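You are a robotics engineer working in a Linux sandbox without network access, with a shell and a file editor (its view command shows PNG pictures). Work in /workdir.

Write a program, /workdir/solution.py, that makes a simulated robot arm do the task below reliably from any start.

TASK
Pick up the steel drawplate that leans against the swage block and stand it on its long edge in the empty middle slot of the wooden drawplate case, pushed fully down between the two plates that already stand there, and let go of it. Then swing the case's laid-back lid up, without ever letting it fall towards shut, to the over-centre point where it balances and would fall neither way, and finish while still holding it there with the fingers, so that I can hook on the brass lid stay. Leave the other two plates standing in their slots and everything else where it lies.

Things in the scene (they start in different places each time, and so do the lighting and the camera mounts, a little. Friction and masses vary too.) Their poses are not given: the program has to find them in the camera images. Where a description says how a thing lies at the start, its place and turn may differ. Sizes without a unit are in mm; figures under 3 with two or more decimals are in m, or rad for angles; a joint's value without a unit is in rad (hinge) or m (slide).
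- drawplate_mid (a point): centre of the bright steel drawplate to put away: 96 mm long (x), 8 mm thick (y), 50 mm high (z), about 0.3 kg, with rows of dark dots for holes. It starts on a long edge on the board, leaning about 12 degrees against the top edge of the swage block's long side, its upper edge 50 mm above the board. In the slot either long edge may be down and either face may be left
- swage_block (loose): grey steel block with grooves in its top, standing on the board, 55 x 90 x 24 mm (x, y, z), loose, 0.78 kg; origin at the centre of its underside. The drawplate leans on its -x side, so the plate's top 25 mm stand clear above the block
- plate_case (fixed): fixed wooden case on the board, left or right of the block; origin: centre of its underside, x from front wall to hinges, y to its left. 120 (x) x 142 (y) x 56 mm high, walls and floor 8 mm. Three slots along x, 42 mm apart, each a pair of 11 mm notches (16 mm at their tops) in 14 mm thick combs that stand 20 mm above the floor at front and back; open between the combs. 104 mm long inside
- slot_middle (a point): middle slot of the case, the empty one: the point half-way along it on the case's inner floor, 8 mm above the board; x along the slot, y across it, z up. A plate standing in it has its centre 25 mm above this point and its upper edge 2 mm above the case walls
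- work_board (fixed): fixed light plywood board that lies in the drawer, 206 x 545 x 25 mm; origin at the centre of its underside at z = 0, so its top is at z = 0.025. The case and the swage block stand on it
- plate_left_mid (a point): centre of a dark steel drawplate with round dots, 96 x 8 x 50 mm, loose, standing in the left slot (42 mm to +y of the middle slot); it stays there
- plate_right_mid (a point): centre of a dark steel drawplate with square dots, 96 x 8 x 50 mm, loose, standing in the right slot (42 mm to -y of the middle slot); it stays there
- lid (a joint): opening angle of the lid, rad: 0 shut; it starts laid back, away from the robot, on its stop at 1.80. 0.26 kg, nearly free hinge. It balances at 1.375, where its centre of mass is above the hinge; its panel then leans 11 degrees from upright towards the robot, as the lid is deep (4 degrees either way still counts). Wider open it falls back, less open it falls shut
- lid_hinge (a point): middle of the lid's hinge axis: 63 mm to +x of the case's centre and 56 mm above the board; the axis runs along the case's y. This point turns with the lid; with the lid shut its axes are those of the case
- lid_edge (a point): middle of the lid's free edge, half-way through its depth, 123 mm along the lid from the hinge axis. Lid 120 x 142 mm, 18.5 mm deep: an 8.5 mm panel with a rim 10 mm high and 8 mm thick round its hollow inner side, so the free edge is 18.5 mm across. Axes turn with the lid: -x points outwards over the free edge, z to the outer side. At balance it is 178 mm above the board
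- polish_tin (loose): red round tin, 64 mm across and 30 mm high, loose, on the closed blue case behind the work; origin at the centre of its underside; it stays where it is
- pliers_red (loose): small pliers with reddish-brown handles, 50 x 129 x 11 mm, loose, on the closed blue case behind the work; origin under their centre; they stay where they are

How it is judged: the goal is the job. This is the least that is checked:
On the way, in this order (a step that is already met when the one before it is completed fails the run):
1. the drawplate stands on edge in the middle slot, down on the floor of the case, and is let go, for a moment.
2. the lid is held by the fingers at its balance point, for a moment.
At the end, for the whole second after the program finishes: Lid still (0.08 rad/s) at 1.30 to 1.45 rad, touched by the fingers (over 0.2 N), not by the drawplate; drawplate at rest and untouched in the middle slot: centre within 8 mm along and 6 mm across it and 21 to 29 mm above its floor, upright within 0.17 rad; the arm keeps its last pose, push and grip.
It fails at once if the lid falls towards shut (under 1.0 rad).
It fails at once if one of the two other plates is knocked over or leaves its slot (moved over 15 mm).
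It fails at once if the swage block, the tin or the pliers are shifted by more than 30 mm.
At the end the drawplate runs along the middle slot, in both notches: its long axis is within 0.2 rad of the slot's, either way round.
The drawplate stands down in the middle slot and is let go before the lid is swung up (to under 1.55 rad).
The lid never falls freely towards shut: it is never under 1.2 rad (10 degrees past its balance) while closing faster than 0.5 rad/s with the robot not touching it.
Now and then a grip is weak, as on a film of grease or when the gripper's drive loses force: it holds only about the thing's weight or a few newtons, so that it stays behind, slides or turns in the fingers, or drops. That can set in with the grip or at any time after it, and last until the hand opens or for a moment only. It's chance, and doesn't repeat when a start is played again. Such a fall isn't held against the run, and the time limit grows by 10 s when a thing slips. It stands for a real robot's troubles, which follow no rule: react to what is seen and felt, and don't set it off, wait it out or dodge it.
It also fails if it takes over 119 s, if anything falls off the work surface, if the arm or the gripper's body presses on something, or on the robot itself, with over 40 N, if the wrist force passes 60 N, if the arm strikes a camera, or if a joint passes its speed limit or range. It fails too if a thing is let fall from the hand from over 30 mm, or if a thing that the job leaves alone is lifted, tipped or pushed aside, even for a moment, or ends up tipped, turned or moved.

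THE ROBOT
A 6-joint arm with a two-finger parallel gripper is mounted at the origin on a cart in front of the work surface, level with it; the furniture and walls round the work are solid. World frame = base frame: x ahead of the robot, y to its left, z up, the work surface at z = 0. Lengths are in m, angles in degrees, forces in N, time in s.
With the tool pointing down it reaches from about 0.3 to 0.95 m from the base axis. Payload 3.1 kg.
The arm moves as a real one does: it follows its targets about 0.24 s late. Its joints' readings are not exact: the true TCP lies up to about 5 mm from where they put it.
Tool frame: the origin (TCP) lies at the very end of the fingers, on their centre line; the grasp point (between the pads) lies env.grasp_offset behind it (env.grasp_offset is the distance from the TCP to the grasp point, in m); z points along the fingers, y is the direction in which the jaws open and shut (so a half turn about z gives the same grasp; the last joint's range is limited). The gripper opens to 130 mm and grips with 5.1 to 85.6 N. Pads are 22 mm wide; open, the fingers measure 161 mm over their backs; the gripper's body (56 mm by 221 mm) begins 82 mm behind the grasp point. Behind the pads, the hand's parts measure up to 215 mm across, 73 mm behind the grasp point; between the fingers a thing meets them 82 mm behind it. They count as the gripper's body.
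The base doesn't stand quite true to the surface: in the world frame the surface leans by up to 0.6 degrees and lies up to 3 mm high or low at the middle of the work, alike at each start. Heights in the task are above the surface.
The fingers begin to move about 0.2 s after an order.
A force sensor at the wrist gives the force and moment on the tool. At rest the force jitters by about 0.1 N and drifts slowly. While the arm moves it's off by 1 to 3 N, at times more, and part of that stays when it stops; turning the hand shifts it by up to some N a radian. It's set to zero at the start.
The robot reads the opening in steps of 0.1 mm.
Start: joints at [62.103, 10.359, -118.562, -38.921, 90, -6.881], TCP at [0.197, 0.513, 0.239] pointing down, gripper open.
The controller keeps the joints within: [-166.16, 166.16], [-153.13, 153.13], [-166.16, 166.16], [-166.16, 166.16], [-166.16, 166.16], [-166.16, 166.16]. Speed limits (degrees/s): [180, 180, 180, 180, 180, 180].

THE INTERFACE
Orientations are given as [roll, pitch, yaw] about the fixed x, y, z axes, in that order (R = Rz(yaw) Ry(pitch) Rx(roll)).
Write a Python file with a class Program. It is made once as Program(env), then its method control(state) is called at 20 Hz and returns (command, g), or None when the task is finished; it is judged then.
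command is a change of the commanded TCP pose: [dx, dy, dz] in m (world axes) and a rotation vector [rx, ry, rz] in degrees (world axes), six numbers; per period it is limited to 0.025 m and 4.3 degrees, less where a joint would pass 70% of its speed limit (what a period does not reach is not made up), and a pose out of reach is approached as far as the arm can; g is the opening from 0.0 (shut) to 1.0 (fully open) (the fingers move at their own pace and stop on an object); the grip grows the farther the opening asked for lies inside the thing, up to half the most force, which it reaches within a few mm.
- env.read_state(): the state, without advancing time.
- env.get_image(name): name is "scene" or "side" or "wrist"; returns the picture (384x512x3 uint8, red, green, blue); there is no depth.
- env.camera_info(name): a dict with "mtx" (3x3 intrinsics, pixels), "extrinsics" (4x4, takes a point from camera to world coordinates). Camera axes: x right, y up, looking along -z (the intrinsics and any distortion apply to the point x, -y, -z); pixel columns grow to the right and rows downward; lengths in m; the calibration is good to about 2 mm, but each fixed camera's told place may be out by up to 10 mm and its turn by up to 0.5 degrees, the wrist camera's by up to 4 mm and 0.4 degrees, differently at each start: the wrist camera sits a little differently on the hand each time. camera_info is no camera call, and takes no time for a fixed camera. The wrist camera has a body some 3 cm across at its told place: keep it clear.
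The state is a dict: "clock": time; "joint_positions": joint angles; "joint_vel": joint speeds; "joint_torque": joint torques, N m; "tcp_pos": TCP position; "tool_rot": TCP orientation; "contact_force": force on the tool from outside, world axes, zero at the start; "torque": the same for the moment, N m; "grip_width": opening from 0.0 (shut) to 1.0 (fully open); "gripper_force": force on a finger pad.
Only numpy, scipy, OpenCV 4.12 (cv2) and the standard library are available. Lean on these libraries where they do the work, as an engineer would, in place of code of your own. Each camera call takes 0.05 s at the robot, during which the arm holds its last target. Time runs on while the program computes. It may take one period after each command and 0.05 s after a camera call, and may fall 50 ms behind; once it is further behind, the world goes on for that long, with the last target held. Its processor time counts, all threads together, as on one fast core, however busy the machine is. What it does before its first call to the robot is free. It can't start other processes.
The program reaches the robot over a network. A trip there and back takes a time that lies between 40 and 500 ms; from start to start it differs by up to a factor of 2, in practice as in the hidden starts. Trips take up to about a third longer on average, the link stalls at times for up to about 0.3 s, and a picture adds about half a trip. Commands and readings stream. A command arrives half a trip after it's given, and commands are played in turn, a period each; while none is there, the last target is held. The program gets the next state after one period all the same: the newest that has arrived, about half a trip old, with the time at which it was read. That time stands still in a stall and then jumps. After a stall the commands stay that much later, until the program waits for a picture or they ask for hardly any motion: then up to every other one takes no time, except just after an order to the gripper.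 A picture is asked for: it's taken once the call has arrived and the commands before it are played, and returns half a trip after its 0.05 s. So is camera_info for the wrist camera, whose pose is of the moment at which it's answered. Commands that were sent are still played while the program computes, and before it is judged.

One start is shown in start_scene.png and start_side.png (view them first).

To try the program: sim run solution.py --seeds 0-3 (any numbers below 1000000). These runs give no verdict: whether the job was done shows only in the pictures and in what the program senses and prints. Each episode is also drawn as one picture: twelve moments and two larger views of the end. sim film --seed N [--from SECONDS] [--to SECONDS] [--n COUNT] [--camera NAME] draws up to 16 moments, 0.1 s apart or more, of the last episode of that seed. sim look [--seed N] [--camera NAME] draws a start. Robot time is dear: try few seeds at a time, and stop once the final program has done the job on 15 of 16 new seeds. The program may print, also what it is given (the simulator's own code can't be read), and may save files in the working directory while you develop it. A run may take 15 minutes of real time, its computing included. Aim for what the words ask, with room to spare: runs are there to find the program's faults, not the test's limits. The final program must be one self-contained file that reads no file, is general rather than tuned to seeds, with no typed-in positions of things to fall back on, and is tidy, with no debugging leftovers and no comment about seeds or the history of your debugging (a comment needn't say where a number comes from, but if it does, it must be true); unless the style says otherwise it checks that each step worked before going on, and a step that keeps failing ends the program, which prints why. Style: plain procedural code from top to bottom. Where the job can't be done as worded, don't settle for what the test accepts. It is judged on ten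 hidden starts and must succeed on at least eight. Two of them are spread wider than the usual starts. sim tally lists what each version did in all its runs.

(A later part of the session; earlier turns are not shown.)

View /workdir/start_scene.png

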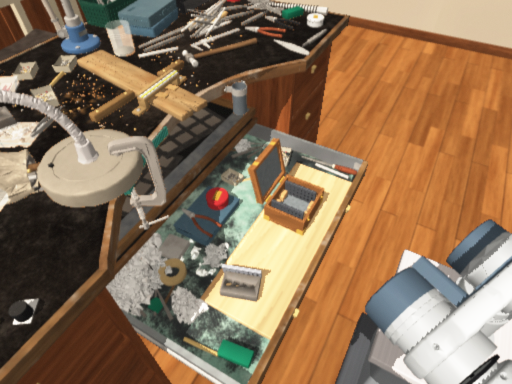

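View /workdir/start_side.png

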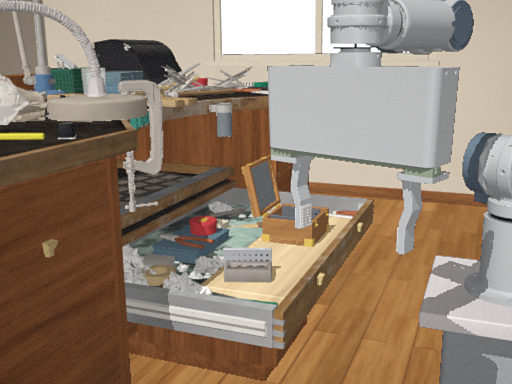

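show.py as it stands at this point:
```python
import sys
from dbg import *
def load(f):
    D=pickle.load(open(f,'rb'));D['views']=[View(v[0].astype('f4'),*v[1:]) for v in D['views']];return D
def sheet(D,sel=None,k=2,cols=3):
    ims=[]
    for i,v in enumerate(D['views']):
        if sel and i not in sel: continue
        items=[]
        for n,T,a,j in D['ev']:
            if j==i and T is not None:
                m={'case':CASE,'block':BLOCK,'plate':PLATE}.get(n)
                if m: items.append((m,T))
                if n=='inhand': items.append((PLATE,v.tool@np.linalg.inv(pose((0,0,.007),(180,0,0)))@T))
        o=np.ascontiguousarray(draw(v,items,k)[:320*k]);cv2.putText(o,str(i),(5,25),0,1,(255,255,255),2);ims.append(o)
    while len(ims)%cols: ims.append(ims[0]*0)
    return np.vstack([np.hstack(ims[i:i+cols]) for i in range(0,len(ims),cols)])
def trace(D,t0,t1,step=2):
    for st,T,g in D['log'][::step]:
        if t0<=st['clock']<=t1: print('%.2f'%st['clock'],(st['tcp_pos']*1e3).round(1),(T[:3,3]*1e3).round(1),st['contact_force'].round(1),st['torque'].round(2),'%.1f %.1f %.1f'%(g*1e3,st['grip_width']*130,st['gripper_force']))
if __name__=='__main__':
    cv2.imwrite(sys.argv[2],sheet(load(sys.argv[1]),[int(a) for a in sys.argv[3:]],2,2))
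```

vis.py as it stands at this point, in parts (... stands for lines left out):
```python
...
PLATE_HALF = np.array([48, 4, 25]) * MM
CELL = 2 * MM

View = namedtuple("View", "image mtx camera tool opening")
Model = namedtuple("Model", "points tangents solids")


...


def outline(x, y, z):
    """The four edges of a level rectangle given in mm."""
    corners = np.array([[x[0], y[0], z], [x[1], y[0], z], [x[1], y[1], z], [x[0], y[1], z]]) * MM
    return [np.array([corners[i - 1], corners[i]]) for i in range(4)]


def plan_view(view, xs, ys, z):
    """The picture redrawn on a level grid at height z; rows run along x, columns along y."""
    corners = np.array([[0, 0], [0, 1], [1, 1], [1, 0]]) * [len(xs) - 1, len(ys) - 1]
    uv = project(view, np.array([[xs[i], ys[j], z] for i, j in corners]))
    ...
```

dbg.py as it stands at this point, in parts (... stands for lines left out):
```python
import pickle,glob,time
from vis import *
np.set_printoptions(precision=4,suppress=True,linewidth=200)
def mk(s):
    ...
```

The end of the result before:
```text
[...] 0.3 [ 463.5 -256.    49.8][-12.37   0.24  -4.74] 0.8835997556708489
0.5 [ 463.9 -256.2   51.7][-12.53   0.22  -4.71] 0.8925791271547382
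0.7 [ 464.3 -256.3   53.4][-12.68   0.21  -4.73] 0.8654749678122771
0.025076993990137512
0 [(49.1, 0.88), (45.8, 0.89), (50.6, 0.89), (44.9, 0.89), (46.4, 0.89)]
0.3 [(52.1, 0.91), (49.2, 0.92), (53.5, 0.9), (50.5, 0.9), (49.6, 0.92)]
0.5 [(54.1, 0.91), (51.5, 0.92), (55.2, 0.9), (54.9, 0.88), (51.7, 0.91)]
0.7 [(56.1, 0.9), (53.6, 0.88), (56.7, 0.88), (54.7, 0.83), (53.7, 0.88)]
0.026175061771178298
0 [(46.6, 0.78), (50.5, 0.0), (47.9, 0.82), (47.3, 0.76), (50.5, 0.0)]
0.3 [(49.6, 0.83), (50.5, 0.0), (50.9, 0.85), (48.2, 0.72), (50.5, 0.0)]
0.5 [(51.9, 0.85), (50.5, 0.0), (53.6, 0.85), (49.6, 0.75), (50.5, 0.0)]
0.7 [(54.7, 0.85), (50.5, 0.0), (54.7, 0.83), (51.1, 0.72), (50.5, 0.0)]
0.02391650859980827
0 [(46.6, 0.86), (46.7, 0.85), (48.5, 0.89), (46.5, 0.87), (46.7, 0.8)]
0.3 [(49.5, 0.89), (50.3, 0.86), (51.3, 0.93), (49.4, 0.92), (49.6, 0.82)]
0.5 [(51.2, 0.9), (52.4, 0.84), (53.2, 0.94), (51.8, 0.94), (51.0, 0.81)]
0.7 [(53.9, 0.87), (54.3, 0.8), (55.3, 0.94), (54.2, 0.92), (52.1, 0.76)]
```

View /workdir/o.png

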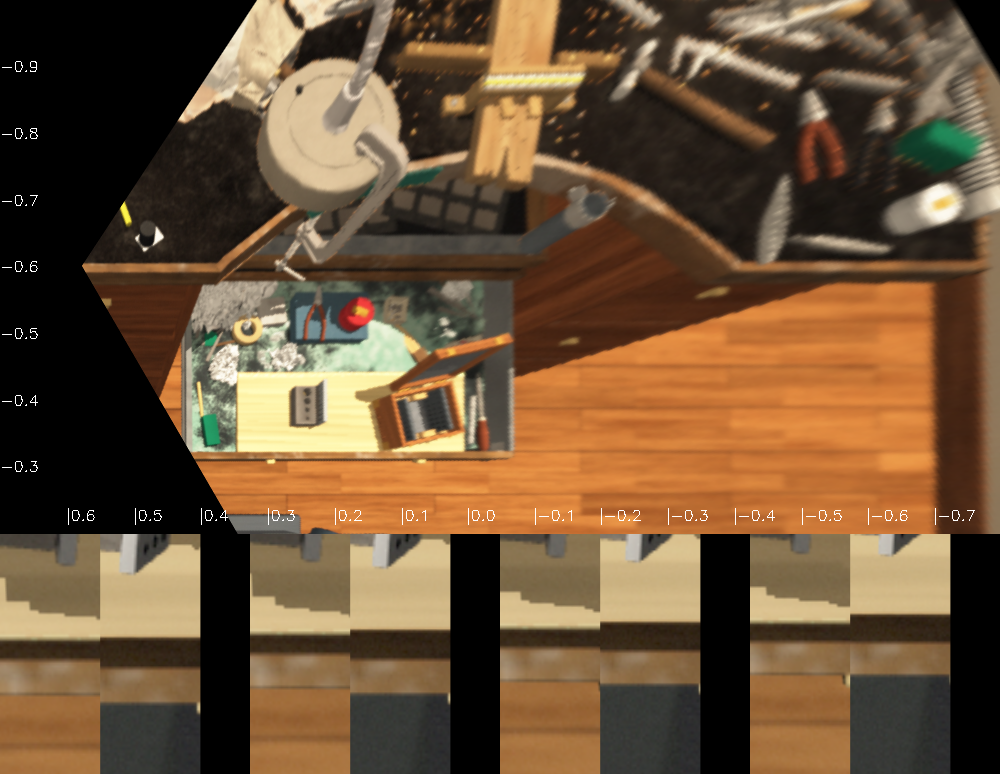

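```bash
cd /workdir; cat > solution.py <<'E'
"""Stand the drawplate in the case's middle slot, then swing the lid up and hold it at its balance point.

Things are found by fitting their box models to the edges in the wrist camera's pictures. Poses are
4x4 matrices, lengths are in m and angles in degrees, except where a name or docstring says otherwise.
The robot's steps are generators that yield one command per control period.
"""
import functools
import itertools
from collections import namedtuple
from types import SimpleNamespace

import cv2
import numpy as np
from scipy.spatial.transform import Rotation

MM = 0.001
PERIOD = 0.05
FULL_OPENING = 130 * MM
BOARD_Z = 25 * MM
BOARD_SIZE = np.array([206, 545]) * MM
LID_STOP, BALANCE = 1.80, 1.375  # rad
CARRY_HEIGHT = 80 * MM  # of the carried plate's lowest point above the board
GOOD_MATCH = 0.6  # share of a model's edges that the pictures must confirm
PLATE_ATTEMPTS = 7

View = namedtuple("View", "image mtx camera tool opening")
Model = namedtuple("Model", "points tangents solids")
Grasp = namedtuple("Grasp", "hold width gap")  # tool pose in the plate's frame, width held, opening to approach with


class Failed(Exception):
    """A step that could not be done."""


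# ---------------------------------------------------------------- geometry

def pose(position=(0, 0, 0), angles=(0, 0, 0)):
    T = np.eye(4)
    T[:3, :3] = Rotation.from_euler("xyz", angles, degrees=True).as_matrix()
    T[:3, 3] = position
    return T


def shift(x=0.0, y=0.0, z=0.0):
    T = np.eye(4)
    T[:3, 3] = x, y, z
    return T


def turn(roll=0.0, pitch=0.0, yaw=0.0):
    return pose(angles=(roll, pitch, yaw))


def raised(T, height):
    return shift(z=height) @ T


def apply(T, points):
    return points @ T[:3, :3].T + T[:3, 3]


def difference(T, origin):
    """Shift and rotation vector, in world axes, that take origin to T."""
    return np.r_[T[:3, 3] - origin[:3, 3], Rotation.from_matrix(T[:3, :3] @ origin[:3, :3].T).as_rotvec(degrees=True)]


def box(x, y, z):
    """A solid, given by its limits in mm, as (pose of its centre, half sizes)."""
    limits = np.array([x, y, z]) * MM
    return shift(*limits.mean(1)), np.abs(limits[:, 1] - limits[:, 0]) / 2


def placed(T, solids):
    return [(T @ centre, half) for centre, half in solids]


def box_edges(solid):
    T, half = solid
    corners = np.array(list(itertools.product((-1, 1), repeat=3)))
    return [apply(T, np.array([a, b]) * half) for a, b in itertools.combinations(corners, 2) if (a != b).sum() == 1]


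def box_surface(solid, spacing):
    T, half = solid
    axes = [np.linspace(-1, 1, int(np.ceil(2 * h / spacing)) + 1) for h in half]
    grid = np.stack(np.meshgrid(*axes), -1).reshape(-1, 3)
    return apply(T, grid[np.abs(grid).max(1) == 1] * half)


def outline(x, y, z):
    """The four edges of a level rectangle given in mm."""
    corners = np.array([[x[0], y[0], z], [x[1], y[0], z], [x[1], y[1], z], [x[0], y[1], z]]) * MM
    return [corners[[i - 1, i]] for i in range(4)]


def distance(points, solids):
    """Distance of each point from the nearest solid, negative inside."""
    outside = [np.abs((points - T[:3, 3]) @ T[:3, :3]) - half for T, half in solids]
    return np.min([np.linalg.norm(np.maximum(q, 0), axis=1) + np.minimum(q.max(1), 0) for q in outside], axis=0)


# ---------------------------------------------------------------- models of the things

def make_model(edges, solids=(), spacing=4 * MM, extra=5):
    """Points along the edges; each edge gets some extra ones so that short edges count too."""
    points, tangents = [], []
    for a, b in edges:
        length = np.linalg.norm(b - a)
        count = extra + round(length / spacing)
        points += list(np.linspace(a, b, count + 2)[1:-1])
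        tangents += [(b - a) / length] * count
    return Model(np.array(points), np.array(tangents), list(solids))


def lid_frame(angle):
    return pose((63 * MM, 0, 56 * MM), (0, np.degrees(angle), 0))


def hand_solids(opening):
    """Both fingertips, both finger shanks and the gripper's body, in the tool frame."""
    w = opening / MM / 2
    return ([box((-11, 11), (s * w, s * (w + 15.5)), (-28, 0)) for s in (-1, 1)]
            + [box((-14, 14), (s * w, s * (w + 24)), (-92, -30)) for s in (-1, 1)]
            + [box((-28, 28), (-111, 111), (-205, -88))])


def finger_outline(opening):
    """The fingertips' silhouette as the wrist camera sees it."""
    w = opening / MM / 2
    edges = [((11, w + 4, 0), (11, w + 9.3, 0)), ((11, w + 10.3, -1), (11, w + 10.3, -26)),
             ((8, w - 0.3, -3.1), (-9, w - 0.3, -3.1)), ((-8.4, w - 0.3, -4), (-8.4, w - 0.3, -26))]
    return make_model([np.array(edge) * [MM, s * MM, MM] for edge in edges for s in (-1, 1)], spacing=2 * MM)


PLATE_BOX = box((-47.7, 47.7), (-3.7, 3.7), (-24.7, 24.7))  # bevelled edges look 0.3 mm smaller
PLATE = make_model(box_edges(PLATE_BOX), [PLATE_BOX])
PLATE_SURFACE = box_surface(PLATE_BOX, 8 * MM)
PLATE_FLIPS = [turn(), turn(roll=180), turn(pitch=180), turn(yaw=180)]
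BLOCK_BOX = box((-27.2, 27.2), (-44.7, 44.7), (0, 23.7))
BLOCK = make_model(box_edges(BLOCK_BOX), [BLOCK_BOX])
LID_BOX = box((-123, -3), (-71, 71), (0, 18.5))
LID = make_model(box_edges(LID_BOX), [LID_BOX])
OPEN_LID = placed(lid_frame(LID_STOP), [LID_BOX])
WALLS = ([box((s * 52, s * 60), (-71, 71), (0, 56)) for s in (-1, 1)]
         + [box((-60, 60), (s * 63, s * 71), (0, 56)) for s in (-1, 1)] + [box((-60, 60), (-71, 71), (0, 8))])
COMBS = [box((s * 38, s * 52), (t * 5.5, t * 63), (8, 28)) for s in (-1, 1) for t in (-1, 1)]
SIDE_PLATES = [box((-48, 48), (s * 38, s * 46), (8, 58)) for s in (-1, 1)]
RIM_EDGES = outline((-60, 60), (-71, 71), 56) + outline((-52, 52), (-63, 63), 56)
RIM = make_model(RIM_EDGES, WALLS + SIDE_PLATES)
CASE = make_model(RIM_EDGES + outline((-60, 60), (-71, 71), 0) + box_edges(OPEN_LID[0]), WALLS + SIDE_PLATES + OPEN_LID)
BOARD = make_model(outline((-103, 103), (-272.5, 272.5), 0), spacing=10 * MM)

LEANING = pose((-31.5 * MM, 0, 25.3 * MM), (12, 0, 90))  # the plate in the block's frame, at the start
SEATED = shift(z=33 * MM)  # the plate in the case's frame, at the end
TOOL_DOWN = turn(roll=180)

# In the frame of the board's top: the board itself, the drawer's front and sides, its clutter, and the bench.
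FLOOR = box((-400, 400), (-500, 500), (-100, 0))
FURNITURE = ([box((-135, -108), (-400, 400), (-50, 25)), box((135, 400), (-400, 400), (-50, 55)),
              box((220, 500), (-600, 600), (0, 400))]
             + [box(x, (s * y, s * 700), (-50, z)) for s in (-1, 1)
                for x, y, z in (((-135, 400), 350, 50), ((140, 500), 345, 300), ((180, 500), 295, 300))])


# ---------------------------------------------------------------- seeing

def project(view, points):
    p = (points - view.camera[:3, 3]) @ view.camera[:3, :3] * [1, -1, -1]
    return p[..., :2] / p[..., 2:] * np.diag(view.mtx)[:2] + view.mtx[:2, 2]


def visible(view, points, solids):
    """Which points lie inside the picture and behind none of the solids."""
    uv = project(view, points)
    seen = np.all((uv > 4) & (uv < np.array(view.image.shape[1::-1]) - 5), axis=1)
    if solids:
        frames = np.array([T for T, _ in solids])
        half = np.array([h for _, h in solids])[:, None] - 0.15 * MM
        start = (points - frames[:, None, :3, 3]) @ frames[:, :3, :3]
        ray = (view.camera[:3, 3] - points) @ frames[:, :3, :3] + 1e-12
        a, b = (-half - start) / ray, (half - start) / ray
        enter, leave = np.minimum(a, b).max(2), np.maximum(a, b).min(2)
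        seen &= np.all((enter > leave) | (leave < 0) | (enter > 1), axis=0)
    return seen


def hand_in(view):
    return [] if view.opening is None else placed(view.tool, hand_solids(view.opening))


def match_edges(view, points, tangents, reach):
    """Search up to reach pixels across each edge point: the normals, and the found edges' places and strengths."""
    uv = project(view, points)
    along = project(view, points + MM * tangents) - uv
    along /= np.linalg.norm(along, axis=1, keepdims=True)
    normal = along[:, ::-1] * [1, -1]
    offsets = np.arange(-reach - 1, reach + 1.01, 0.25)
    across = uv[:, None] + offsets[:, None] * normal[:, None]
    profile = np.mean([cv2.remap(view.image, (across + k * along[:, None]).astype(np.float32), None, cv2.INTER_LINEAR)
                       for k in (-1, 0, 1)], axis=0)
    before, after, offsets = profile[:, :-6], profile[:, 6:], offsets[3:-3]
    slope = np.linalg.norm(after - before, axis=2)
    contrast = slope / (np.linalg.norm(after + before, axis=2) / 2 + 30)
    peak = np.zeros(slope.shape, bool)
    peak[:, 1:-1] = (slope[:, 1:-1] >= slope[:, :-2]) & (slope[:, 1:-1] > slope[:, 2:])
    strength = peak * contrast ** 2 / (contrast ** 2 + 0.07 ** 2)
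    best = np.argmax(strength * np.exp(-0.5 * (offsets / reach) ** 2), axis=1)
    return normal, uv + offsets[best, None] * normal, strength[np.arange(len(uv)), best]


def fit(model, start, views, freedom, others=(), reaches=(4, 3, 2, 1.5)):
    """Pull the model's edges onto the pictures' edges. freedom says how far (mm, degrees) it may stray from
    start, in its own axes. Returns the pose and the share of its visible edges that the pictures confirm."""
    scale = np.r_[np.full(3, MM), np.radians(np.ones(3))] * freedom
    hidden_by = [list(others) + hand_in(view) for view in views]

    def pose_at(x):
        step = shift(*(x * scale)[:3])
        step[:3, :3] = cv2.Rodrigues((x * scale)[3:])[0]
        return start @ step

    def misses(x):
        T = pose_at(x)
        return np.concatenate([((project(view, apply(T, p)) - at) * n).sum(1) for view, p, n, at, _ in matches])

    x = np.zeros(6)
    for reach in reaches:
        T, matches = pose_at(x), []
        points, tangents = apply(T, model.points), model.tangents @ T[:3, :3].T
        for view, solids in zip(views, hidden_by):
            seen = visible(view, points, placed(T, model.solids) + solids)
            if seen.sum() >= 12:
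                matches.append((view, model.points[seen], *match_edges(view, points[seen], tangents[seen], reach)))
        if not matches:
            return start, 0.0
        strength = np.concatenate([match[4] for match in matches])
        miss = misses(x)
        jacobian = np.array([(misses(x + 0.01 * e) - miss) / 0.01 for e in np.eye(6)]).T
        for _ in range(3):
            weight = np.sqrt(strength) / (1 + (miss / (0.6 * reach)) ** 2) / 3
            step = np.linalg.lstsq(np.vstack([jacobian * weight[:, None], np.eye(6)]), np.r_[miss * weight, x], rcond=None)[0]
            x, miss = x - step, miss - jacobian @ step
    return pose_at(x), float(np.mean(strength * np.exp(-0.5 * (misses(x) / 0.8) ** 2)))


def best_fit(model, starts, *args, **options):
    return max((fit(model, start, *args, **options) for start in starts), key=lambda result: result[1])


def plan_view(view, xs, ys, z):
    """The picture redrawn on a level grid at height z; rows run along x, columns along y."""
    corners = np.array([[0, 0], [0, 1], [1, 1], [1, 0]]) * [len(xs) - 1, len(ys) - 1]
    uv = project(view, np.array([[xs[i], ys[j], z] for i, j in corners]))
    H = cv2.getPerspectiveTransform(corners[:, ::-1].astype(np.float32), uv.astype(np.float32))
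    return cv2.warpPerspective(view.image, H, (len(ys), len(xs)), flags=cv2.INTER_LINEAR | cv2.WARP_INVERSE_MAP)


def material_mask(image, material):
    hue, saturation, value = cv2.split(cv2.cvtColor(image, cv2.COLOR_RGB2HSV))
    if material == "plywood":
        return (hue > 33) & (hue < 70) & (saturation > 0.15) & (saturation < 0.65)
    if material == "wood":
        return (hue > 12) & (hue < 35) & (saturation > 0.45)
    return (saturation < 0.25) & (value > 20)


def search(views, shapes, centre, span, cell, material, keep, solids=()):
    """Slide each shape through the space centre +- span, outside the solids, and return the best poses.
    A shape is (orientation, model of its upper edges, points on its upper faces)."""
    cells = [(np.round(apply(T, model.points) / cell).astype(int), np.round(apply(T, faces) / cell).astype(int))
             for T, model, faces in shapes]
    every = np.vstack([np.vstack(pair) for pair in cells] + [np.zeros(3, int)])
    low, reach = every.min(0), np.round(np.asarray(span) / cell).astype(int)
    xs, ys, zs = (c + cell * np.arange(a - n, b + n + 1) for c, a, b, n in zip(centre, low, every.max(0), reach))

    # For each cell of the space: its edge's direction (cosine and sine of twice the angle) and its colour.
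    volume = np.zeros((3, len(zs), len(xs), len(ys)), np.float32)
    for view, (k, z) in itertools.product(views, enumerate(zs)):
        plan = plan_view(view, xs, ys, z)
        shade = np.log(plan + 20)
        gx, gy = cv2.Sobel(shade, -1, 0, 1, scale=1 / 8), cv2.Sobel(shade, -1, 1, 0, scale=1 / 8)
        xx, yy, xy = (np.einsum("ijk,ijk->ij", a, b) for a, b in ((gx, gx), (gy, gy), (gx, gy)))
        norm = xx + yy + 0.1 ** 2
        volume[:, k] += [(yy - xx) / norm, -2 * xy / norm, material_mask(plan, material) - 0.5]
    cosine, sine, colour = volume.reshape(3, -1) * 100 / len(views)
    if solids:
        grid = np.stack(np.meshgrid(zs, xs, ys, indexing="ij"), -1).reshape(-1, 3)[:, [1, 2, 0]].astype(np.float32)
        colour[distance(grid, solids) < 0] = -400
    directions = [(cosine * np.cos(a) + sine * np.sin(a)).astype(np.int16) for a in np.radians(np.arange(0, 360, 15))]
    colour = colour.astype(np.int16)

    # With the space flattened, moving a shape's point through it is one contiguous slice.
    strides = np.array([len(ys), 1, len(xs) * len(ys)])
    offsets = np.stack(np.meshgrid(*(np.arange(2 * n + 1) for n in reach), indexing="ij"), -1).reshape(-1, 3)
    index = offsets @ strides
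    length, found = index.max() + 1, []
    for (T, model, _), (edge_cells, face_cells) in zip(shapes, cells):
        tangents = model.tangents @ T[:3, :3].T
        bins = np.round(2 * np.degrees(np.arctan2(tangents[:, 1], tangents[:, 0])) / 15).astype(int) % 24
        edge_sum, face_sum = np.zeros((2, length), np.int16)
        for at, direction in zip((edge_cells - low) @ strides, bins):
            edge_sum += directions[direction][at:at + length]
        for at in (face_cells - low) @ strides:
            face_sum += colour[at:at + length]
        score = edge_sum[index] + face_sum[index] * np.float32(0.5 * len(edge_cells) / len(face_cells))
        best = score.argmax()
        found.append((score[best] / len(edge_cells), shift(*(centre + (offsets[best] - reach) * cell)) @ T))
    return [T for _, T in sorted(found, key=lambda result: -result[0])[:keep]]


def find_board(view):
    """Rough pose of the board's top: the place in the arm's reach with most bright plywood."""
    cell = 4 * MM
    xs, ys = np.arange(0.2, 0.95, cell), np.arange(-0.7, 0.7, cell)
    plan = plan_view(view, xs, ys, BOARD_Z)
    plywood = material_mask(plan, "plywood") & (plan[..., 0] > 0.7 * np.percentile(plan[..., 0], 98))
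    cover = cv2.blur(plywood.astype(np.float32), tuple(np.round(BOARD_SIZE[::-1] / cell).astype(int)))
    if cover.max() < 0.2:
        raise Failed("the board is not in view")
    rows, columns = np.nonzero(cover > 0.97 * cover.max())
    return shift(xs[rows].mean(), ys[columns].mean(), BOARD_Z)


def mount_error(view):
    """Where the grey fingers appear, in the tool frame, if the wrist camera's told place is believed."""
    red, blue = view.image[..., 0], view.image[..., 2]
    warmth = 500 * np.clip((red - blue) / (red + blue + 10) - 0.06, 0, 0.3)
    starts = [view.tool @ shift(x * MM, y * MM) for x in (-5, -2.5, 0, 2.5, 5) for y in (-4, 0, 4)]
    T, match = best_fit(finger_outline(view.opening), starts, [view._replace(image=np.dstack([warmth] * 3), opening=None)],
                        (8, 8, 8, 0.01, 0.01, 0.5), reaches=(6, 4, 3, 2, 2))
    return np.linalg.inv(view.tool) @ T, match


def find_case(view, board):
    tops = RIM_EDGES + outline((-48, 48), (38, 46), 56) + outline((-48, 48), (-46, -38), 56)
    edges = make_model(tops, spacing=12 * MM, extra=1)
    wood = make_model(outline((-56, 56), (-67, 67), 56), spacing=20 * MM, extra=0).points
    down = shift(z=-56 * MM)
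    shapes = [(turn(yaw=yaw) @ down, edges, wood) for yaw in range(-60, 61, 3)]
    guesses = search([view], shapes, board[:3, 3] + [0, 0, 56 * MM], (0.08, 0.25, 0), 2 * MM, "wood", 4)
    return best_fit(CASE, guesses, [view], (15, 15, 6, 1, 1, 8), reaches=(4, 3, 2, 1.5, 1.5))


def find_block(view, scene):
    """The swage block, recognised together with the plate that leans on it."""
    tops = outline((-27.5, 27.5), (-45, 45), 24)[1:] + outline((-30.2, -22.4), (-48, 48), 50)
    edges = make_model(tops, spacing=8 * MM, extra=1)
    steel = np.array([(x, y, z) for y in range(-40, 41, 20) for x, z in ((-26, 50), (-15, 24), (22, 24))]) * MM
    shapes = [(turn(yaw=yaw), edges, steel) for yaw in range(0, 360, 4)]
    case_hull = cv2.convexHull(project(view, apply(scene.case, CASE.points)).astype(np.int32))
    without_case = view._replace(image=cv2.fillConvexPoly(view.image.copy(), case_hull, (200, 180, 120)))
    guesses = search([without_case], shapes, scene.board[:3, 3], (0.09, 0.26, 0), 2 * MM, "steel", 3)
    results = []
    for guess in guesses:
        plates = [guess @ LEANING @ shift(x * MM) for x in range(-12, 13, 4)]
        plate, plate_match = best_fit(PLATE, plates, [view], (10, 10, 1, 2, 0.3, 8), placed(guess, BLOCK.solids))
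        blocks = [guess @ shift(y=y * MM) for y in range(-12, 13, 4)]
        block, block_match = best_fit(BLOCK, blocks, [view], (10, 10, 1, 0.3, 0.3, 8), placed(plate, PLATE.solids))
        results.append((block, plate, (plate_match + block_match) / 2))
    return max(results, key=lambda result: result[2])


def loose_and_fixed(scene):
    """The solids on the board, other than the plate."""
    return placed(scene.case, CASE.solids + COMBS) + placed(scene.block, BLOCK.solids)


@functools.cache
def fallen_plate_shapes():
    """Search shapes for a plate that may lie any way."""
    shapes = []
    for pitch, roll in itertools.product(range(-60, 91, 15), range(0, 180, 15)):
        up = turn(roll, pitch)[2, :3]
        half = PLATE_BOX[1]
        upper = [(axis, np.sign(up[axis]) * half[axis]) for axis in range(3) if abs(up[axis]) > 0.3]
        edges = [e for e in box_edges(PLATE_BOX) if any(np.allclose(e[:, axis], level) for axis, level in upper)]
        model = make_model(edges, spacing=14 * MM, extra=1)
        inside = np.array(list(itertools.product((-40, -14, 14, 40), [0], (-18, 0, 18)))) * MM
        shapes += [(turn(roll, pitch, yaw), model, inside) for yaw in np.arange(0, 180, 7.5)]
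    return shapes


def plausible(plate, solids):
    """Whether a plate in this pose rests on something and passes through nothing."""
    return -3.5 * MM < distance(apply(plate, PLATE_SURFACE), solids).min() < 5 * MM


def find_fallen_plate(views, scene, near):
    """Pose and match of the plate, lying any way within a hand's breadth of the point near."""
    others = loose_and_fixed(scene)
    solids = others + placed(scene.board, [FLOOR])
    centre = np.r_[near[:2], scene.board[2, 3] + 42 * MM]
    guesses = search(views, fallen_plate_shapes(), centre, (0.06, 0.081, 0.039), 3 * MM, "steel", 40, solids)
    rough = sorted((fit(PLATE, T, views, (10, 10, 10, 15, 15, 15), others, (4, 2.5)) for T in guesses), key=lambda r: -r[1])
    fine = [fit(PLATE, T, views, (10, 10, 10, 15, 15, 15), others, (3, 2, 1.5, 1.5)) for T, _ in rough[:12]]
    return max((r for r in fine if plausible(r[0], solids)), key=lambda r: r[1], default=(None, 0.0))


def find_held_plate(view, hold):
    """Pose and match of the plate in the fingers, where it may have slid down or turned."""
    expected = view.tool @ np.linalg.inv(hold)
    freedom = (2, 1, 2, 0.5, 3, 0.5)
    plate, match = fit(PLATE, expected, [view], freedom, reaches=(3, 2, 1.5))
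    pads = view.tool @ shift(z=-8 * MM)
    moved = [pads @ shift(z=slide * MM) @ turn(pitch=pitch) @ np.linalg.inv(pads) @ expected
             for slide in (0, 6, 12) for pitch in (-30, -22, -15, -9, -4, 0, 4, 9, 15, 22, 30)]
    if match < 0.8:
        other, other_match = best_fit(PLATE, moved, [view], freedom, reaches=(4, 2.5, 1.5))
        if other_match > match + 0.05:
            return other, other_match
    return plate, match


def is_seated(plate, case):
    relative = np.linalg.inv(case @ SEATED) @ plate
    return (np.all(np.abs(relative[:3, 3]) < np.array([6, 4.5, 4]) * MM)
            and abs(relative[0, 0]) > np.cos(np.radians(4)) and abs(relative[2, 2]) > np.cos(np.radians(10)))


# ---------------------------------------------------------------- planning

def to_coordinates(T):
    """A tool pose as position, lean from the vertical (a level rotation vector) and yaw."""
    back = -T[:3, 2]
    lean = np.array([-back[1], back[0], 0])
    lean *= np.arccos(min(back[2], 1)) / max(np.linalg.norm(lean), 1e-9)
    x_axis = Rotation.from_rotvec(-lean).apply(T[:3, 0])
    return np.r_[T[:3, 3], np.degrees(lean[:2]), np.degrees(np.arctan2(x_axis[1], x_axis[0]))]


def from_coordinates(c):
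    T = pose(c[:3], (180, 0, c[5]))
    T[:3, :3] = Rotation.from_rotvec([c[3], c[4], 0], degrees=True).as_matrix() @ T[:3, :3]
    return T


def trajectory(start, waypoints, speed, turn_rate=55):
    """Tool coordinates, one per period, along straight lines through the waypoints with rounded corners."""
    knots = np.array([to_coordinates(T) for T in [start, *waypoints]])
    legs = np.diff(knots, axis=0)
    times = np.maximum(np.linalg.norm(legs[:, :3], axis=1) / speed, np.linalg.norm(legs[:, 3:], axis=1) / turn_rate)
    times = np.r_[0, np.cumsum(times + 1e-6)]
    ticks = np.arange(-4 * PERIOD, times[-1] + 6 * PERIOD, PERIOD)
    return np.array([np.convolve(np.interp(ticks, times, k), np.ones(6) / 6, "valid") for k in knots.T]).T


@functools.cache
def hand_points(opening):
    """Points on the fingers, the gripper's body, the camera and the wrist, and the room each needs."""
    solids = hand_solids(opening)
    parts = [(box_surface(solid, 6 * MM), 1 * MM) for solid in solids[:4]]
    parts += [(box_surface(solids[4], 16 * MM), 10 * MM), (np.array([[80, 9, -178]]) * MM, 30 * MM),
              (np.array([[0, 0, -250], [0, 0, -300], [0, 0, -340]]) * MM, 60 * MM)]
    return np.vstack([p for p, _ in parts]), np.concatenate([np.full(len(p), room) for p, room in parts])


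def reachable(tool):
    """Whether the arm can hold the tool so, clear of its own base and of its last joint's limits."""
    back = -tool[:3, 2]
    if back[2] < np.cos(np.radians(52)):
        return False
    wrist = tool[:3, 3] + 0.31 * back
    radius = np.hypot(*wrist[:2])
    if radius < 0.3:
        return False
    bearing = np.arctan2(wrist[1], wrist[0]) - np.arcsin(0.063 / radius)
    outward, across = np.array([np.cos(bearing), np.sin(bearing), 0]), np.array([-np.sin(bearing), np.cos(bearing), 0])
    link = np.cross(across, back)
    return (back @ outward > -0.4 and tool[:3, 0] @ link / np.linalg.norm(link) > np.cos(np.radians(148))
            and abs(to_coordinates(tool)[5]) < 150)


def obstacles(scene):
    return loose_and_fixed(scene) + placed(scene.board, FURNITURE + [FLOOR])


def hand_fits(tool, opening, solids):
    points, room = hand_points(opening)
    return reachable(tool) and np.all(distance(apply(tool, points), solids) >= room)


def thickness_grasps():
    """Pinches on a long edge, the plainest first."""
    options = itertools.product((0, -15, 15, -28, 28), (0, -15, 15, -30, 30, -45, 45), (16, 11))
    for x, pitch, depth in sorted(options, key=lambda o: abs(o[0]) / 10 + abs(o[1]) / 12 + (16 - o[2]) / 2):
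        hold = pose((x * MM, 0, (33 - depth) * MM), (0, pitch, 0)) @ TOOL_DOWN @ shift(z=8 * MM)
        yield from (Grasp(flip @ hold, 8 * MM, 19 * MM) for flip in PLATE_FLIPS)


def face_grasps(jaw_yaw, width, slants, offsets):
    """Grasps from the side of a broad face, slanted about the jaws' axis, that stop short of the other face."""
    for slant, (x, z) in itertools.product(slants, offsets):
        depth = 2.5 * MM - 11 * MM * abs(np.sin(np.radians(slant)))
        hold = shift(x * MM, 0, z * MM) @ turn(roll=90) @ turn(yaw=jaw_yaw) @ turn(pitch=slant) @ TOOL_DOWN
        hold = hold @ shift(z=depth / np.cos(np.radians(slant)))
        yield from (Grasp(flip @ hold, width, width + 14 * MM) for flip in PLATE_FLIPS)


PINCHES = list(thickness_grasps())
SLANTED_END_GRASPS = list(face_grasps(90, 96 * MM, (45, -45), [(0, 0)]))
FLAT_GRASPS = (list(face_grasps(0, 50 * MM, (0, 20, -20, 35, -35), [(0, 0), (18, 0), (-18, 0), (34, 0), (-34, 0)]))
               + list(face_grasps(90, 96 * MM, (0, 20, -20, 35, -35), [(0, 0), (0, 14), (0, -14)])))


def free_spots(scene, lying, next_grasps, near):
    """Poses of the plate on free parts of the board from which one of next_grasps can take it, nearest first."""
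    things, solids = loose_and_fixed(scene), obstacles(scene)
    spots = [scene.board @ pose((x, y, 0), (0, 0, yaw)) @ lying
             for x in (0, -0.025, 0.025) for y in np.arange(-0.22, 0.221, 0.02) for yaw in (0, -20, 20)]
    spots.sort(key=lambda T: np.linalg.norm(T[:2, 3] - near[:2]) + abs(T[1, 0]) / 10)
    free = (T for T in spots if distance(apply(T, PLATE_SURFACE), things).min() > 25 * MM
            and any(hand_fits(T @ grasp.hold, grasp.gap, solids) for grasp in next_grasps))
    return list(itertools.islice(free, 40))


def plan_transfer(scene, plate):
    """A grasp and where to put the plate with it: into the slot if possible, else on edge on the board,
    else flat on the board where it can be stood up."""
    solids = obstacles(scene)
    stages = [("slot", PINCHES, lambda: [scene.case @ SEATED]),
              ("edge", SLANTED_END_GRASPS + PINCHES, lambda: free_spots(scene, shift(z=25 * MM), PINCHES[:4], plate[:3, 3])),
              ("flat", FLAT_GRASPS, lambda: free_spots(scene, pose((0, 0, 4 * MM), (90, 0, 0)), SLANTED_END_GRASPS, plate[:3, 3]))]
    for name, grasps, list_goals in stages:
        goals = None
        for grasp in grasps:
            if hand_fits(plate @ grasp.hold, grasp.gap, solids):
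                goals = goals or list_goals()
                for goal, flip in itertools.product(goals, PLATE_FLIPS):
                    if hand_fits(goal @ flip @ grasp.hold, grasp.gap, solids):
                        return name, grasp, goal @ flip
    raise Failed("the plate lies where the fingers cannot take it")


def route(scene, start, goal, opening, hold=None):
    """Waypoints of the lowest way from start to goal that keeps the hand and a carried plate clear."""
    solids = obstacles(scene)
    points, room = hand_points(round(opening, 3))
    room = np.maximum(room, 6 * MM)
    if hold is not None:
        points = np.vstack([points, apply(np.linalg.inv(hold), PLATE_SURFACE)])
        room = np.r_[room, np.full(len(PLATE_SURFACE), 10 * MM)]
    for height, detour in itertools.product((0, 0.16, 0.23, 0.29), (0, 0.03)):
        a, b = (raised(T, max(0, height - T[2, 3])) for T in (start, goal))
        middle = from_coordinates((to_coordinates(a) + to_coordinates(b)) / 2 - [detour, 0, 0, 0, 0, 0])
        across = trajectory(a, [middle, b], 0.4, 200)
        if all(np.all(distance(apply(from_coordinates(c), points), solids) >= room) for c in across[3:-3]):
            break
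    return [a, middle, b, goal]


def at_carry_height(scene, plate):
    return raised(plate, max(20 * MM, scene.board[2, 3] + CARRY_HEIGHT - apply(plate, PLATE_SURFACE)[:, 2].min()))


def lid_cage(case, angle, play, push=0.0):
    """Tool pose and opening that enclose the lid's free edge with this play on either side, the fingers leaning
    as the balanced lid does. With push = 1 the far finger bears on the lid's back."""
    frame = lid_frame(BALANCE)
    outer, inner = apply(np.linalg.inv(frame) @ lid_frame(angle), np.array([[-123, 0, 18.5], [-123, 0, 0]]) * MM)
    tip = outer[0] + 16 * MM
    near = inner[2] - (tip - inner[0]) * np.tan(angle - BALANCE)
    tool = case @ frame @ pose((tip, 0, (outer[2] + near) / 2 - push * play), (-90, 0, -90))
    return tool, outer[2] - near + 2 * play


# ---------------------------------------------------------------- moving

def tool_pose(arm):
    return pose(arm.state["tcp_pos"], arm.state["tool_rot"])


def jaw_opening(arm):
    return arm.state["grip_width"] * FULL_OPENING


def step_to(arm, T):
    command, arm.target = difference(T, arm.target), T
    yield command, arm.grip / FULL_OPENING


def wait_until(arm, condition, seconds):
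    for _ in range(round(seconds / PERIOD)):
        if condition():
            return
        yield from step_to(arm, arm.target)


def pause(arm, seconds):
    yield from wait_until(arm, lambda: False, seconds)


def settle(arm):
    def arrived():
        error = np.abs(difference(tool_pose(arm), arm.target))
        return np.abs(arm.state["joint_vel"]).max() < 0.4 and error[:3].max() < 0.4 * MM and error[3:].max() < 0.15

    yield from wait_until(arm, arrived, 1.7)


def move(arm, waypoints, speed=0.25, stop=lambda: False):
    """Move through the waypoints and come to rest; False if stop() came true on the way."""
    finished = True
    for c in trajectory(arm.target, waypoints, speed):
        if stop():
            finished = False
            break
        yield from step_to(arm, from_coordinates(c))
    yield from settle(arm)
    return finished and not stop()


def force_guard(arm, limit):
    """A test for a change of more than limit in the wrist force from now on."""
    before = arm.state["contact_force"].copy()
    return lambda: np.linalg.norm(arm.state["contact_force"] - before) > limit


def open_to(arm, width):
    arm.grip = width
    yield from wait_until(arm, lambda: abs(jaw_opening(arm) - width) < MM, 2.5)


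def close_on(arm, width, squeeze):
    """Close on a thing of about this width; True if the pads feel it."""
    arm.grip = width - squeeze
    yield from wait_until(arm, lambda: jaw_opening(arm) < width + 1.2 * MM, 2.0)
    yield from wait_until(arm, lambda: arm.state["gripper_force"] > 15, 0.3)
    yield from pause(arm, 0.1)
    return not is_empty(arm) and jaw_opening(arm) < width + 4 * MM


def is_empty(arm):
    return jaw_opening(arm) < arm.grip + 0.5 * MM and arm.state["gripper_force"] < 1


def look(arm):
    image = arm.env.get_image("wrist").astype(np.float32)
    arm.state = arm.env.read_state()
    tool = tool_pose(arm)
    return View(image, arm.mtx, tool @ arm.mount, tool, jaw_opening(arm))


def travel(arm, scene, goal):
    yield from move(arm, route(scene, arm.target, goal, max(arm.grip, jaw_opening(arm))))


def back_off(arm, length=50 * MM):
    yield from move(arm, [arm.target @ shift(z=-length)], speed=0.12)


# ---------------------------------------------------------------- the job

def survey(arm):
    """Find the board, correct the wrist camera's mount, and find the case, the block and the plate."""
    info = arm.env.camera_info("scene")
    board = find_board(View(arm.env.get_image("scene").astype(np.float32), info["mtx"], info["extrinsics"], None, None))
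    info = arm.env.camera_info("wrist")
    arm.mtx, told_mount = info["mtx"], np.linalg.inv(tool_pose(arm)) @ info["extrinsics"]
    for x, y in ((-0.045, 0), (-0.055, -0.05), (-0.035, 0.05)):
        yield from move(arm, [board @ shift(x, y, 0.295) @ TOOL_DOWN], speed=0.3)
        arm.target, arm.mount = tool_pose(arm), told_mount
        view = look(arm)
        error, finger_match = mount_error(view)
        arm.mount = np.linalg.inv(error) @ told_mount
        view = view._replace(camera=view.tool @ arm.mount)
        case, case_match = find_case(view, board)
        starts = [raised(board, case[2, 3] - BOARD_Z) @ shift(dx, dy) for dx in (-0.012, 0, 0.012) for dy in (-0.02, 0, 0.02)]
        top, _ = best_fit(BOARD, starts, [view], (30, 30, 0.1, 0.01, 0.01, 1), placed(case, CASE.solids), (10, 6, 3, 2))
        scene = SimpleNamespace(board=top, case=case)
        scene.block, plate, block_match = find_block(view, scene)
        if min(finger_match, case_match, block_match) > GOOD_MATCH:
            return scene, plate
    raise Failed(f"the survey does not match: fingers {finger_match:.2f}, case {case_match:.2f}, block {block_match:.2f}")


def update_case(scene, view, model=CASE, others=()):
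    """Refit the case from nearby, which takes out the error of the joints' readings in this place."""
    starts = [scene.case @ shift(x * MM, y * MM) for x, y in ((0, 0), (-3, 0), (3, 0), (0, -3), (0, 3))]
    case, match = best_fit(model, starts, [view], (10, 10, 4, 0.5, 0.5, 3), others)
    if match > GOOD_MATCH:
        scene.case = case
    return match > GOOD_MATCH


def locate_plate(arm, scene, near, expected=None):
    """Look for the plate from several sides, first round the point near and then along the board."""
    arm.grip = FULL_OPENING
    places = [apply(scene.board, np.array([0, y, 0])) for y in (-0.2, -0.07, 0.07, 0.2)]
    places = [p for p in places if abs(p[1] - near[1]) > 0.04]
    for place in [near] + sorted(places, key=lambda p: abs(p[1] - near[1])):
        views = []
        side = 1 if arm.target[1, 3] > place[1] else -1
        for x, y in ((-0.02, 0.08 * side), (-0.02, -0.08 * side), (-0.08, 0)):
            yield from travel(arm, scene, shift(max(place[0] + x, 0.35), place[1] + y, 0.23) @ TOOL_DOWN)
            views.append(look(arm))
            if expected is not None and len(views) == 2:
                plate, match = fit(PLATE, expected, views, (10, 10, 10, 10, 10, 10), loose_and_fixed(scene), (6, 4, 3, 2, 1.5))
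                if match > 0.75 and plausible(plate, obstacles(scene)):
                    return plate
        block, match = fit(BLOCK, scene.block, views, (10, 10, 1, 0.3, 0.3, 8), placed(scene.case, CASE.solids))
        if match > 0.5:
            scene.block = block
        plate, match = find_fallen_plate(views, scene, place)
        if match > GOOD_MATCH:
            return plate
        expected = None
    raise Failed("the plate is nowhere to be seen")


def pick_up(arm, scene, plate, grasp):
    """Take a close look, then grip the plate. Returns the tool's pose in the plate's frame, or None."""
    arm.grip = grasp.gap + 14 * MM
    yield from travel(arm, scene, plate @ grasp.hold @ shift(z=-65 * MM))
    view = look(arm)
    starts = [plate @ shift(x * MM) for x in (0, -3, 3, -6, 6)]
    freedom = np.r_[np.where(np.abs(plate[2, :3]) > 0.7, 1, 8), np.where(np.abs(plate[2, :3]) > 0.7, 5, 1)]
    closer, match = best_fit(PLATE, starts, [view], freedom, loose_and_fixed(scene), (6, 4, 3, 2, 1.5))
    if match < GOOD_MATCH:
        return None
    arm.grip = grasp.gap
    tool = closer @ grasp.hold
    yield from move(arm, [tool @ shift(z=-22 * MM)], speed=0.12)
    arrived = yield from move(arm, [tool], speed=0.025, stop=force_guard(arm, 10))
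    if arrived and (yield from close_on(arm, grasp.width, 3 * MM)):
        return grasp.hold
    yield from open_to(arm, grasp.gap)
    yield from back_off(arm)
    return None


def carry(arm, scene, hold, goal):
    """Lift the plate and bring it above goal. Returns None, or the place where the fingers lost it."""
    lost_at = []

    def lost():
        if is_empty(arm) and not lost_at:
            lost_at.append(arm.state["tcp_pos"].copy())
        return bool(lost_at)

    lifted = at_carry_height(scene, arm.target @ np.linalg.inv(hold)) @ hold
    waypoints = route(scene, lifted, at_carry_height(scene, goal) @ hold, jaw_opening(arm), hold)
    yield from move(arm, [raised(lifted, 0)] + waypoints, speed=0.16, stop=lost)
    return lost_at[0] if lost_at else None


def put_in_slot(arm, scene, hold, goal):
    """From above the case, lower the held plate between the walls, push it home and let go."""
    in_case = np.linalg.inv(scene.case) @ goal
    for along in (0, 2.5 * MM, -2.5 * MM):
        view = look(arm)
        if is_empty(arm):
            return
        plate, match = find_held_plate(view, hold)
        if match > 0.5:
            hold = np.linalg.inv(plate) @ view.tool
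        update_case(scene, view, others=placed(plate, PLATE.solids))
        home = scene.case @ shift(along) @ in_case @ hold
        blocked = force_guard(arm, 7)
        yield from move(arm, [raised(home, 64 * MM), raised(home, 43 * MM)], speed=0.05)
        if not blocked():
            break
        yield from move(arm, [raised(home, 70 * MM)], speed=0.08)
    else:
        raise Failed("the plate does not pass between the case's walls")
    if not is_empty(arm):
        # A light grip lets the plate slide in the fingers before the push on the floor gets hard.
        arm.grip = jaw_opening(arm) - 0.2 * MM
        if (yield from move(arm, [raised(home, 5 * MM)], speed=0.04, stop=force_guard(arm, 10))):
            yield from move(arm, [raised(home, -4 * MM)], speed=0.006, stop=force_guard(arm, 4))
    yield from open_to(arm, 22 * MM)
    yield from move(arm, [raised(arm.target, 45 * MM)], speed=0.1)


def put_on_board(arm, hold, goal, gap):
    """Lower the held plate until it touches the board, and let go."""
    if (yield from move(arm, [raised(goal @ hold, 7 * MM)], speed=0.08, stop=lambda: is_empty(arm))):
        yield from move(arm, [raised(goal @ hold, -5 * MM)], speed=0.005, stop=force_guard(arm, 4))
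    yield from open_to(arm, gap + 4 * MM)
    yield from back_off(arm)


def check_slot(arm, scene):
    """Look at the middle slot from two sides; True if the plate stands down in it."""
    arm.grip = 90 * MM
    views = []
    for tool in (scene.case @ shift(z=0.16) @ TOOL_DOWN, lid_cage(scene.case, LID_STOP, 0)[0] @ shift(z=-50 * MM)):
        yield from travel(arm, scene, tool)
        view = look(arm)
        if not update_case(scene, view):
            return False
        # Each view is taken relative to the case as that view shows it.
        to_case = np.linalg.inv(scene.case)
        views.append(view._replace(camera=to_case @ view.camera, tool=to_case @ view.tool))
    starts = [SEATED @ shift(x * MM) for x in (0, -3, 3)]
    plate, match = best_fit(PLATE, starts, views, (8, 8, 8, 8, 8, 8), CASE.solids + COMBS)
    return match > GOOD_MATCH and is_seated(plate, np.eye(4))


def put_plate_away(arm, scene, plate):
    for _ in range(PLATE_ATTEMPTS):
        target, grasp, goal = plan_transfer(scene, plate)
        hold = yield from pick_up(arm, scene, plate, grasp)
        if hold is None:
            print("No grip on the plate; looking again.")
            near, expected = plate[:3, 3], plate
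        elif (near := (yield from carry(arm, scene, hold, goal))) is not None:
            print("The plate slipped from the fingers; looking for it.")
            expected = plate
        elif target == "slot":
            yield from put_in_slot(arm, scene, hold, goal)
            if (yield from check_slot(arm, scene)):
                return
            print("The plate is not down in its slot; looking for it.")
            near, expected = goal[:3, 3], None
        else:
            yield from put_on_board(arm, hold, goal, grasp.gap)
            near, expected = goal[:3, 3], goal
        plate = yield from locate_plate(arm, scene, near, expected)
        if is_seated(plate, scene.case):
            return
    raise Failed(f"the plate is not in its slot after {PLATE_ATTEMPTS} attempts")


def sweep_lid(arm, scene, start, end, play, seconds):
    """Carry the enclosed lid from one angle to another, taking up the play on the way."""
    for share in np.linspace(0, 1, round(seconds / PERIOD)):
        angle = start + (end - start) * share * share * (3 - 2 * share)
        tool, arm.grip = lid_cage(scene.case, angle, np.interp(share, (0, 0.2), (play, 2 * MM)),
                                  np.interp(share, (0, 0.2, 0.8, 1), (0, 1, 1, 0)))
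        yield from step_to(arm, tool)


def balance_lid(arm, scene):
    """Enclose the lid's free edge, swing it up to its balance point, and pinch it there."""
    play = 7 * MM
    for _ in range(3):
        tool, arm.grip = lid_cage(scene.case, LID_STOP, play)
        above = tool @ shift(z=-50 * MM)
        if np.abs(difference(above, arm.target)[:3]).max() > 10 * MM:
            yield from travel(arm, scene, above)
            update_case(scene, look(arm))
            tool, _ = lid_cage(scene.case, LID_STOP, play)
        yield from open_to(arm, arm.grip)
        if (yield from move(arm, [tool @ shift(z=-32 * MM), tool], speed=0.03, stop=force_guard(arm, 8))):
            break
        yield from back_off(arm, 70 * MM)
    else:
        raise Failed("the fingers do not get round the lid's edge")
    yield from sweep_lid(arm, scene, LID_STOP, BALANCE, play, 5.0)
    if not (yield from close_on(arm, 18.5 * MM, 1.5 * MM)):
        raise Failed("the lid is not between the fingers")
    for _ in range(3):
        yield from settle(arm)
        view = look(arm)
        update_case(scene, view, RIM, placed(scene.case @ lid_frame(BALANCE), LID.solids))
        edge = apply(np.linalg.inv(scene.case @ lid_frame(BALANCE)), view.tool[:3, 3])
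        error = (edge[2] - 9.25 * MM) / -edge[0]
        if abs(error) < 0.015:
            print(f"The plate is in its slot and the lid is held at {BALANCE + error:.3f} rad.")
            return
        hinge = scene.case @ lid_frame(0)
        yield from move(arm, [hinge @ turn(pitch=-np.degrees(error)) @ np.linalg.inv(hinge) @ arm.target], speed=0.006)
    raise Failed(f"the lid stays {error:.3f} rad off its balance point")


def run(arm):
    try:
        scene, plate = yield from survey(arm)
        yield from put_plate_away(arm, scene, plate)
        yield from balance_lid(arm, scene)
    except Failed as reason:
        print(f"Stopped: {reason}.")


class Program:
    def __init__(self, env):
        fallen_plate_shapes()  # built now, while the clock is not yet running
        self.arm = SimpleNamespace(env=env, state=None, target=None, grip=FULL_OPENING, mtx=None, mount=None)
        self.steps = run(self.arm)

    def control(self, state):
        self.arm.state = state
        if self.arm.target is None:
            self.arm.target = tool_pose(self.arm)
        return next(self.steps, None)
E
sed -i 's/from vis import \*/from solution import */' dbg.py
cat > t11.py <<'E'
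from show import *
import solution as S
print(lid_cage(np.eye(4),1.8,.002))
for f in sorted(glob.glob('d/r_*')):
    D=load(f);V=D['views'];print(f)
    t=time.time();e,q=mount_error(V[0]);print(' mount',s6(e),round(q,2),time.time()-t)
    mount=np.linalg.inv(e)@np.linalg.inv(V[0].tool)@V[0].camera
    V=[v._replace(camera=v.tool@mount) for v in V]
    board=shift(.445,-.02,.025)
    C,q=find_case(V[0],board);print(' case',s6(C),round(q,2),time.time()-t)
    top,q=best_fit(BOARD,[raised(board,C[2,3]-.025)@shift(dx,dy) for dx in (-0.012, 0, 0.012) for dy in (-0.02, 0, 0.02)],[V[0]],(30,30,.1,.01,.01,1),placed(C,CASE.solids),(10,6,3,2));print(' board',s6(top),round(q,2),time.time()-t)
    sc=SimpleNamespace(board=top,case=C)
    sc.block,P,q=find_block(V[0],sc);print(' block',s6(sc.block),s6(P),round(q,2),time.time()-t)
    n,g,goal=plan_transfer(sc,P);print(' plan',n,to_coordinates(P@g.hold),to_coordinates(goal@g.hold),time.time()-t)
    r=route(sc,at_carry_height(sc,P)@g.hold,at_carry_height(sc,goal)@g.hold,.008,g.hold);print([T[:3,3].round(3) for T in r],time.time()-t)
    hold=shift(z=.007)@TOOL_DOWN;t=time.time()
    H,q=find_held_plate(V[3],hold);print(' held',s6(hold@np.linalg.inv(V[3].tool)@H),round(q,2),time.time()-t)
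    vs=[]
    for v in V[4:6]:
        ok=update_case(sc,v);tc=np.linalg.inv(sc.case);vs.append(v._replace(camera=tc@v.camera,tool=tc@v.tool));print('  ',ok,s6(sc.case))
    p,q=best_fit(PLATE,[SEATED@shift(x*MM) for x in(0,-3,3)],vs,(8,)*6,CASE.solids+COMBS);print(' seated',s6(p),round(q,2),is_seated(p,np.eye(4)))
    fallen_plate_shapes();t=time.time()
    p,q=find_fallen_plate(V[4:6],sc,sc.case[:3,3]);print(' fallen',p is not None and s6(np.linalg.inv(sc.case)@p),round(q,2),time.time()-t)
    try: n,g,goal=plan_transfer(sc,p);print(n,g.width,to_coordinates(p@g.hold),time.time()-t)
    except Exception as e: print(e,time.time()-t)
E
OMP_NUM_THREADS=1 python3 t11.py
```

```text
(array([[ 0.    , -0.9809,  0.1945,  0.0986],
       [-1.    ,  0.    ,  0.    ,  0.    ],
       [-0.    , -0.1945, -0.9809,  0.1532],
       [ 0.    ,  0.    ,  0.    ,  1.    ]]), np.float64(0.03154782162391449))
d/r_221982057.pkl
 mount [ 1.8  1.1 -2.6][ 0.   -0.   -0.02] 0.93 0.08076167106628418
 case [ 457.1 -118.5   25.1][-0.17  0.43  2.63] 0.83 0.18528103828430176
 board [440.3 -25.3  25.1][0.   0.   0.32] 0.79 0.24929332733154297
 block [448.7  59.9  25.1][ 0.   -0.   75.92] [439.5  29.8  50.5][ 12.07   0.86 165.93] 0.83 0.6626763343811035
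 plan slot [  0.4398   0.0317   0.0593 -11.9145   2.1082 -14.16  ] [ 0.4574 -0.1184  0.0671 -0.1926  0.4191  2.6272] 0.6677494049072266
[array([0.44 , 0.032, 0.14 ]), array([ 0.449, -0.043,  0.139]), array([ 0.457, -0.118,  0.139]), array([ 0.457, -0.118,  0.139])] 0.6846234798431396
 held [ 4.1 -0.3  0.4][  0.03 -13.81  -0.12] 0.46 0.09533333778381348
   True [ 457.2 -120.    23.3][-0.1  0.5  2.6]
   True [ 458.  -120.2   23. ][-0.15  0.41  2.64]
 seated [ 0.  -0.4 34.8][ 0.89 -0.78  0.15] 0.69 True
 fallen [  4.3 -21.1  53.6][87.91 -2.77 -0.23] 0.69 2.8956336975097656
the plate lies where the fingers cannot take it 3.0058157444000244
d/r_221986893.pkl
 mount [2.3 1.2 1.7][ 0.   -0.   -0.15] 0.95 0.06759166717529297
 case [458.1  19.5  24.7][ -0.41   0.36 -11.7 ] 0.87 0.15215420722961426
 board [440.6 -25.9  24.7][-0.    0.    0.37] 0.79 0.2088475227355957
 block [ 461.4 -223.    24.7][ 0.01 -0.   85.35] [ 462.7 -254.1   50.1][ 12.17  -0.31 175.44] 0.85 0.5247406959533691
 plan slot [  0.4629  -0.2522   0.0589 -12.1116   1.2759  -4.5274] [  0.4585   0.0198   0.0667  -0.3296   0.4372 -11.6942] 0.5293135643005371
[array([ 0.463, -0.252,  0.139]), array([ 0.431, -0.116,  0.139]), array([0.458, 0.02 , 0.139]), array([0.458, 0.02 , 0.139])] 0.5809500217437744
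 held [0.1 0.1 0.1][-0.11  0.1   0.05] 0.76 0.09750771522521973
   True [458.4  19.1  23.3][ -0.3    0.54 -11.7 ]
   True [458.9  18.6  23. ][ -0.23   0.37 -11.56]
 seated [ 2.3  0.1 33.8][-0.37 -0.98  0.01] 0.83 True
 fallen [ 2.2  0.5 33. ][   0.42    0.88 -179.96] 0.82 2.86026668548584
slot 0.008 [  0.4613   0.0188   0.065   -0.7395  -0.3687 -11.5216] 2.8651702404022217
d/r_221988288.pkl
 mount [ 1.4  2.1 -3.8][ 0.    0.   -0.16] 0.96 0.07147908210754395
 case [444.6  41.   24.5][-0.09  0.52 -3.37] 0.82 0.17228937149047852
 board [439.9 -26.1  24.5][-0.    0.    0.28] 0.75 0.23156070709228516
 block [ 438.4 -134.7   24.6][-0.01 -0.01 95.56] [ 436.6 -166.4   50. ][  12.31    0.06 -174.24] 0.85 0.5890247821807861
 plan slot [  0.4364  -0.1645   0.0588 -12.2447  -1.2897   5.751 ] [ 0.445   0.041   0.0665 -0.0565  0.5249 -3.3724] 0.5934624671936035
[array([ 0.436, -0.164,  0.138]), array([ 0.441, -0.062,  0.138]), array([0.445, 0.041, 0.139]), array([0.445, 0.041, 0.139])] 0.617591381072998
 held [ 3.5 -0.2  0.6][ -0.05 -15.26  -0.04] 0.61 0.10044503211975098
   True [444.8  40.4  23.7][-0.07  0.58 -3.37]
   True [445.2  40.5  22.7][-0.06  0.46 -3.3 ]
 seated [ 3.6 -0.2 33.4][ 0.84 -0.13 -0.48] 0.7 True
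 fallen [ 5.5 22.  67.3][163.66   4.69   1.3 ] 0.57 2.973478078842163
slot 0.008 [  0.4533   0.0647   0.0986 -16.2268   5.5824  -1.2546] 2.9781811237335205
d/r_221989534.pkl
 mount [4.4 2.  0.7][-0.    0.    0.17] 0.95 0.06784725189208984
 case [ 418.3 -168.4   23.9][-0.14  0.33 -5.81] 0.83 0.1583871841430664
 board [440.6 -30.6  23.9][0.   0.   0.23] 0.78 0.2166910171508789
 block [452.5 122.2  23.9][-0.01 -0.   57.26] [434.4  96.5  49.1][ 12.35  -1.18 147.38] 0.9 0.586970329284668
 plan slot [  0.4356   0.098    0.0579  -9.7733   7.6351 147.5069] [ 0.4185 -0.1683  0.0659 -0.1081  0.3441 -5.8054] 0.5916519165039062
[array([0.436, 0.098, 0.139]), array([ 0.427, -0.035,  0.138]), array([ 0.419, -0.168,  0.138]), array([ 0.419, -0.168,  0.138])] 0.6279721260070801
 held [-1.7  0.1 -5.8][-0.13  9.06  0.03] 0.79 0.10359454154968262
   True [ 418.4 -168.7   24.5][-0.16  0.49 -5.83]
   True [ 418.7 -169.4   25.2][-0.23  0.3  -5.58]
 seated [-2.2 -0.7 37.5][-0.1  -0.19  1.45] 0.33 False
 fallen [ 8.8 46.8 67. ][ -7.7    1.84 178.02] 0.55 2.817702054977417
slot 0.008 [ 0.4321 -0.1245  0.1009  7.1881 -2.5096 -7.4554] 2.8218748569488525
```

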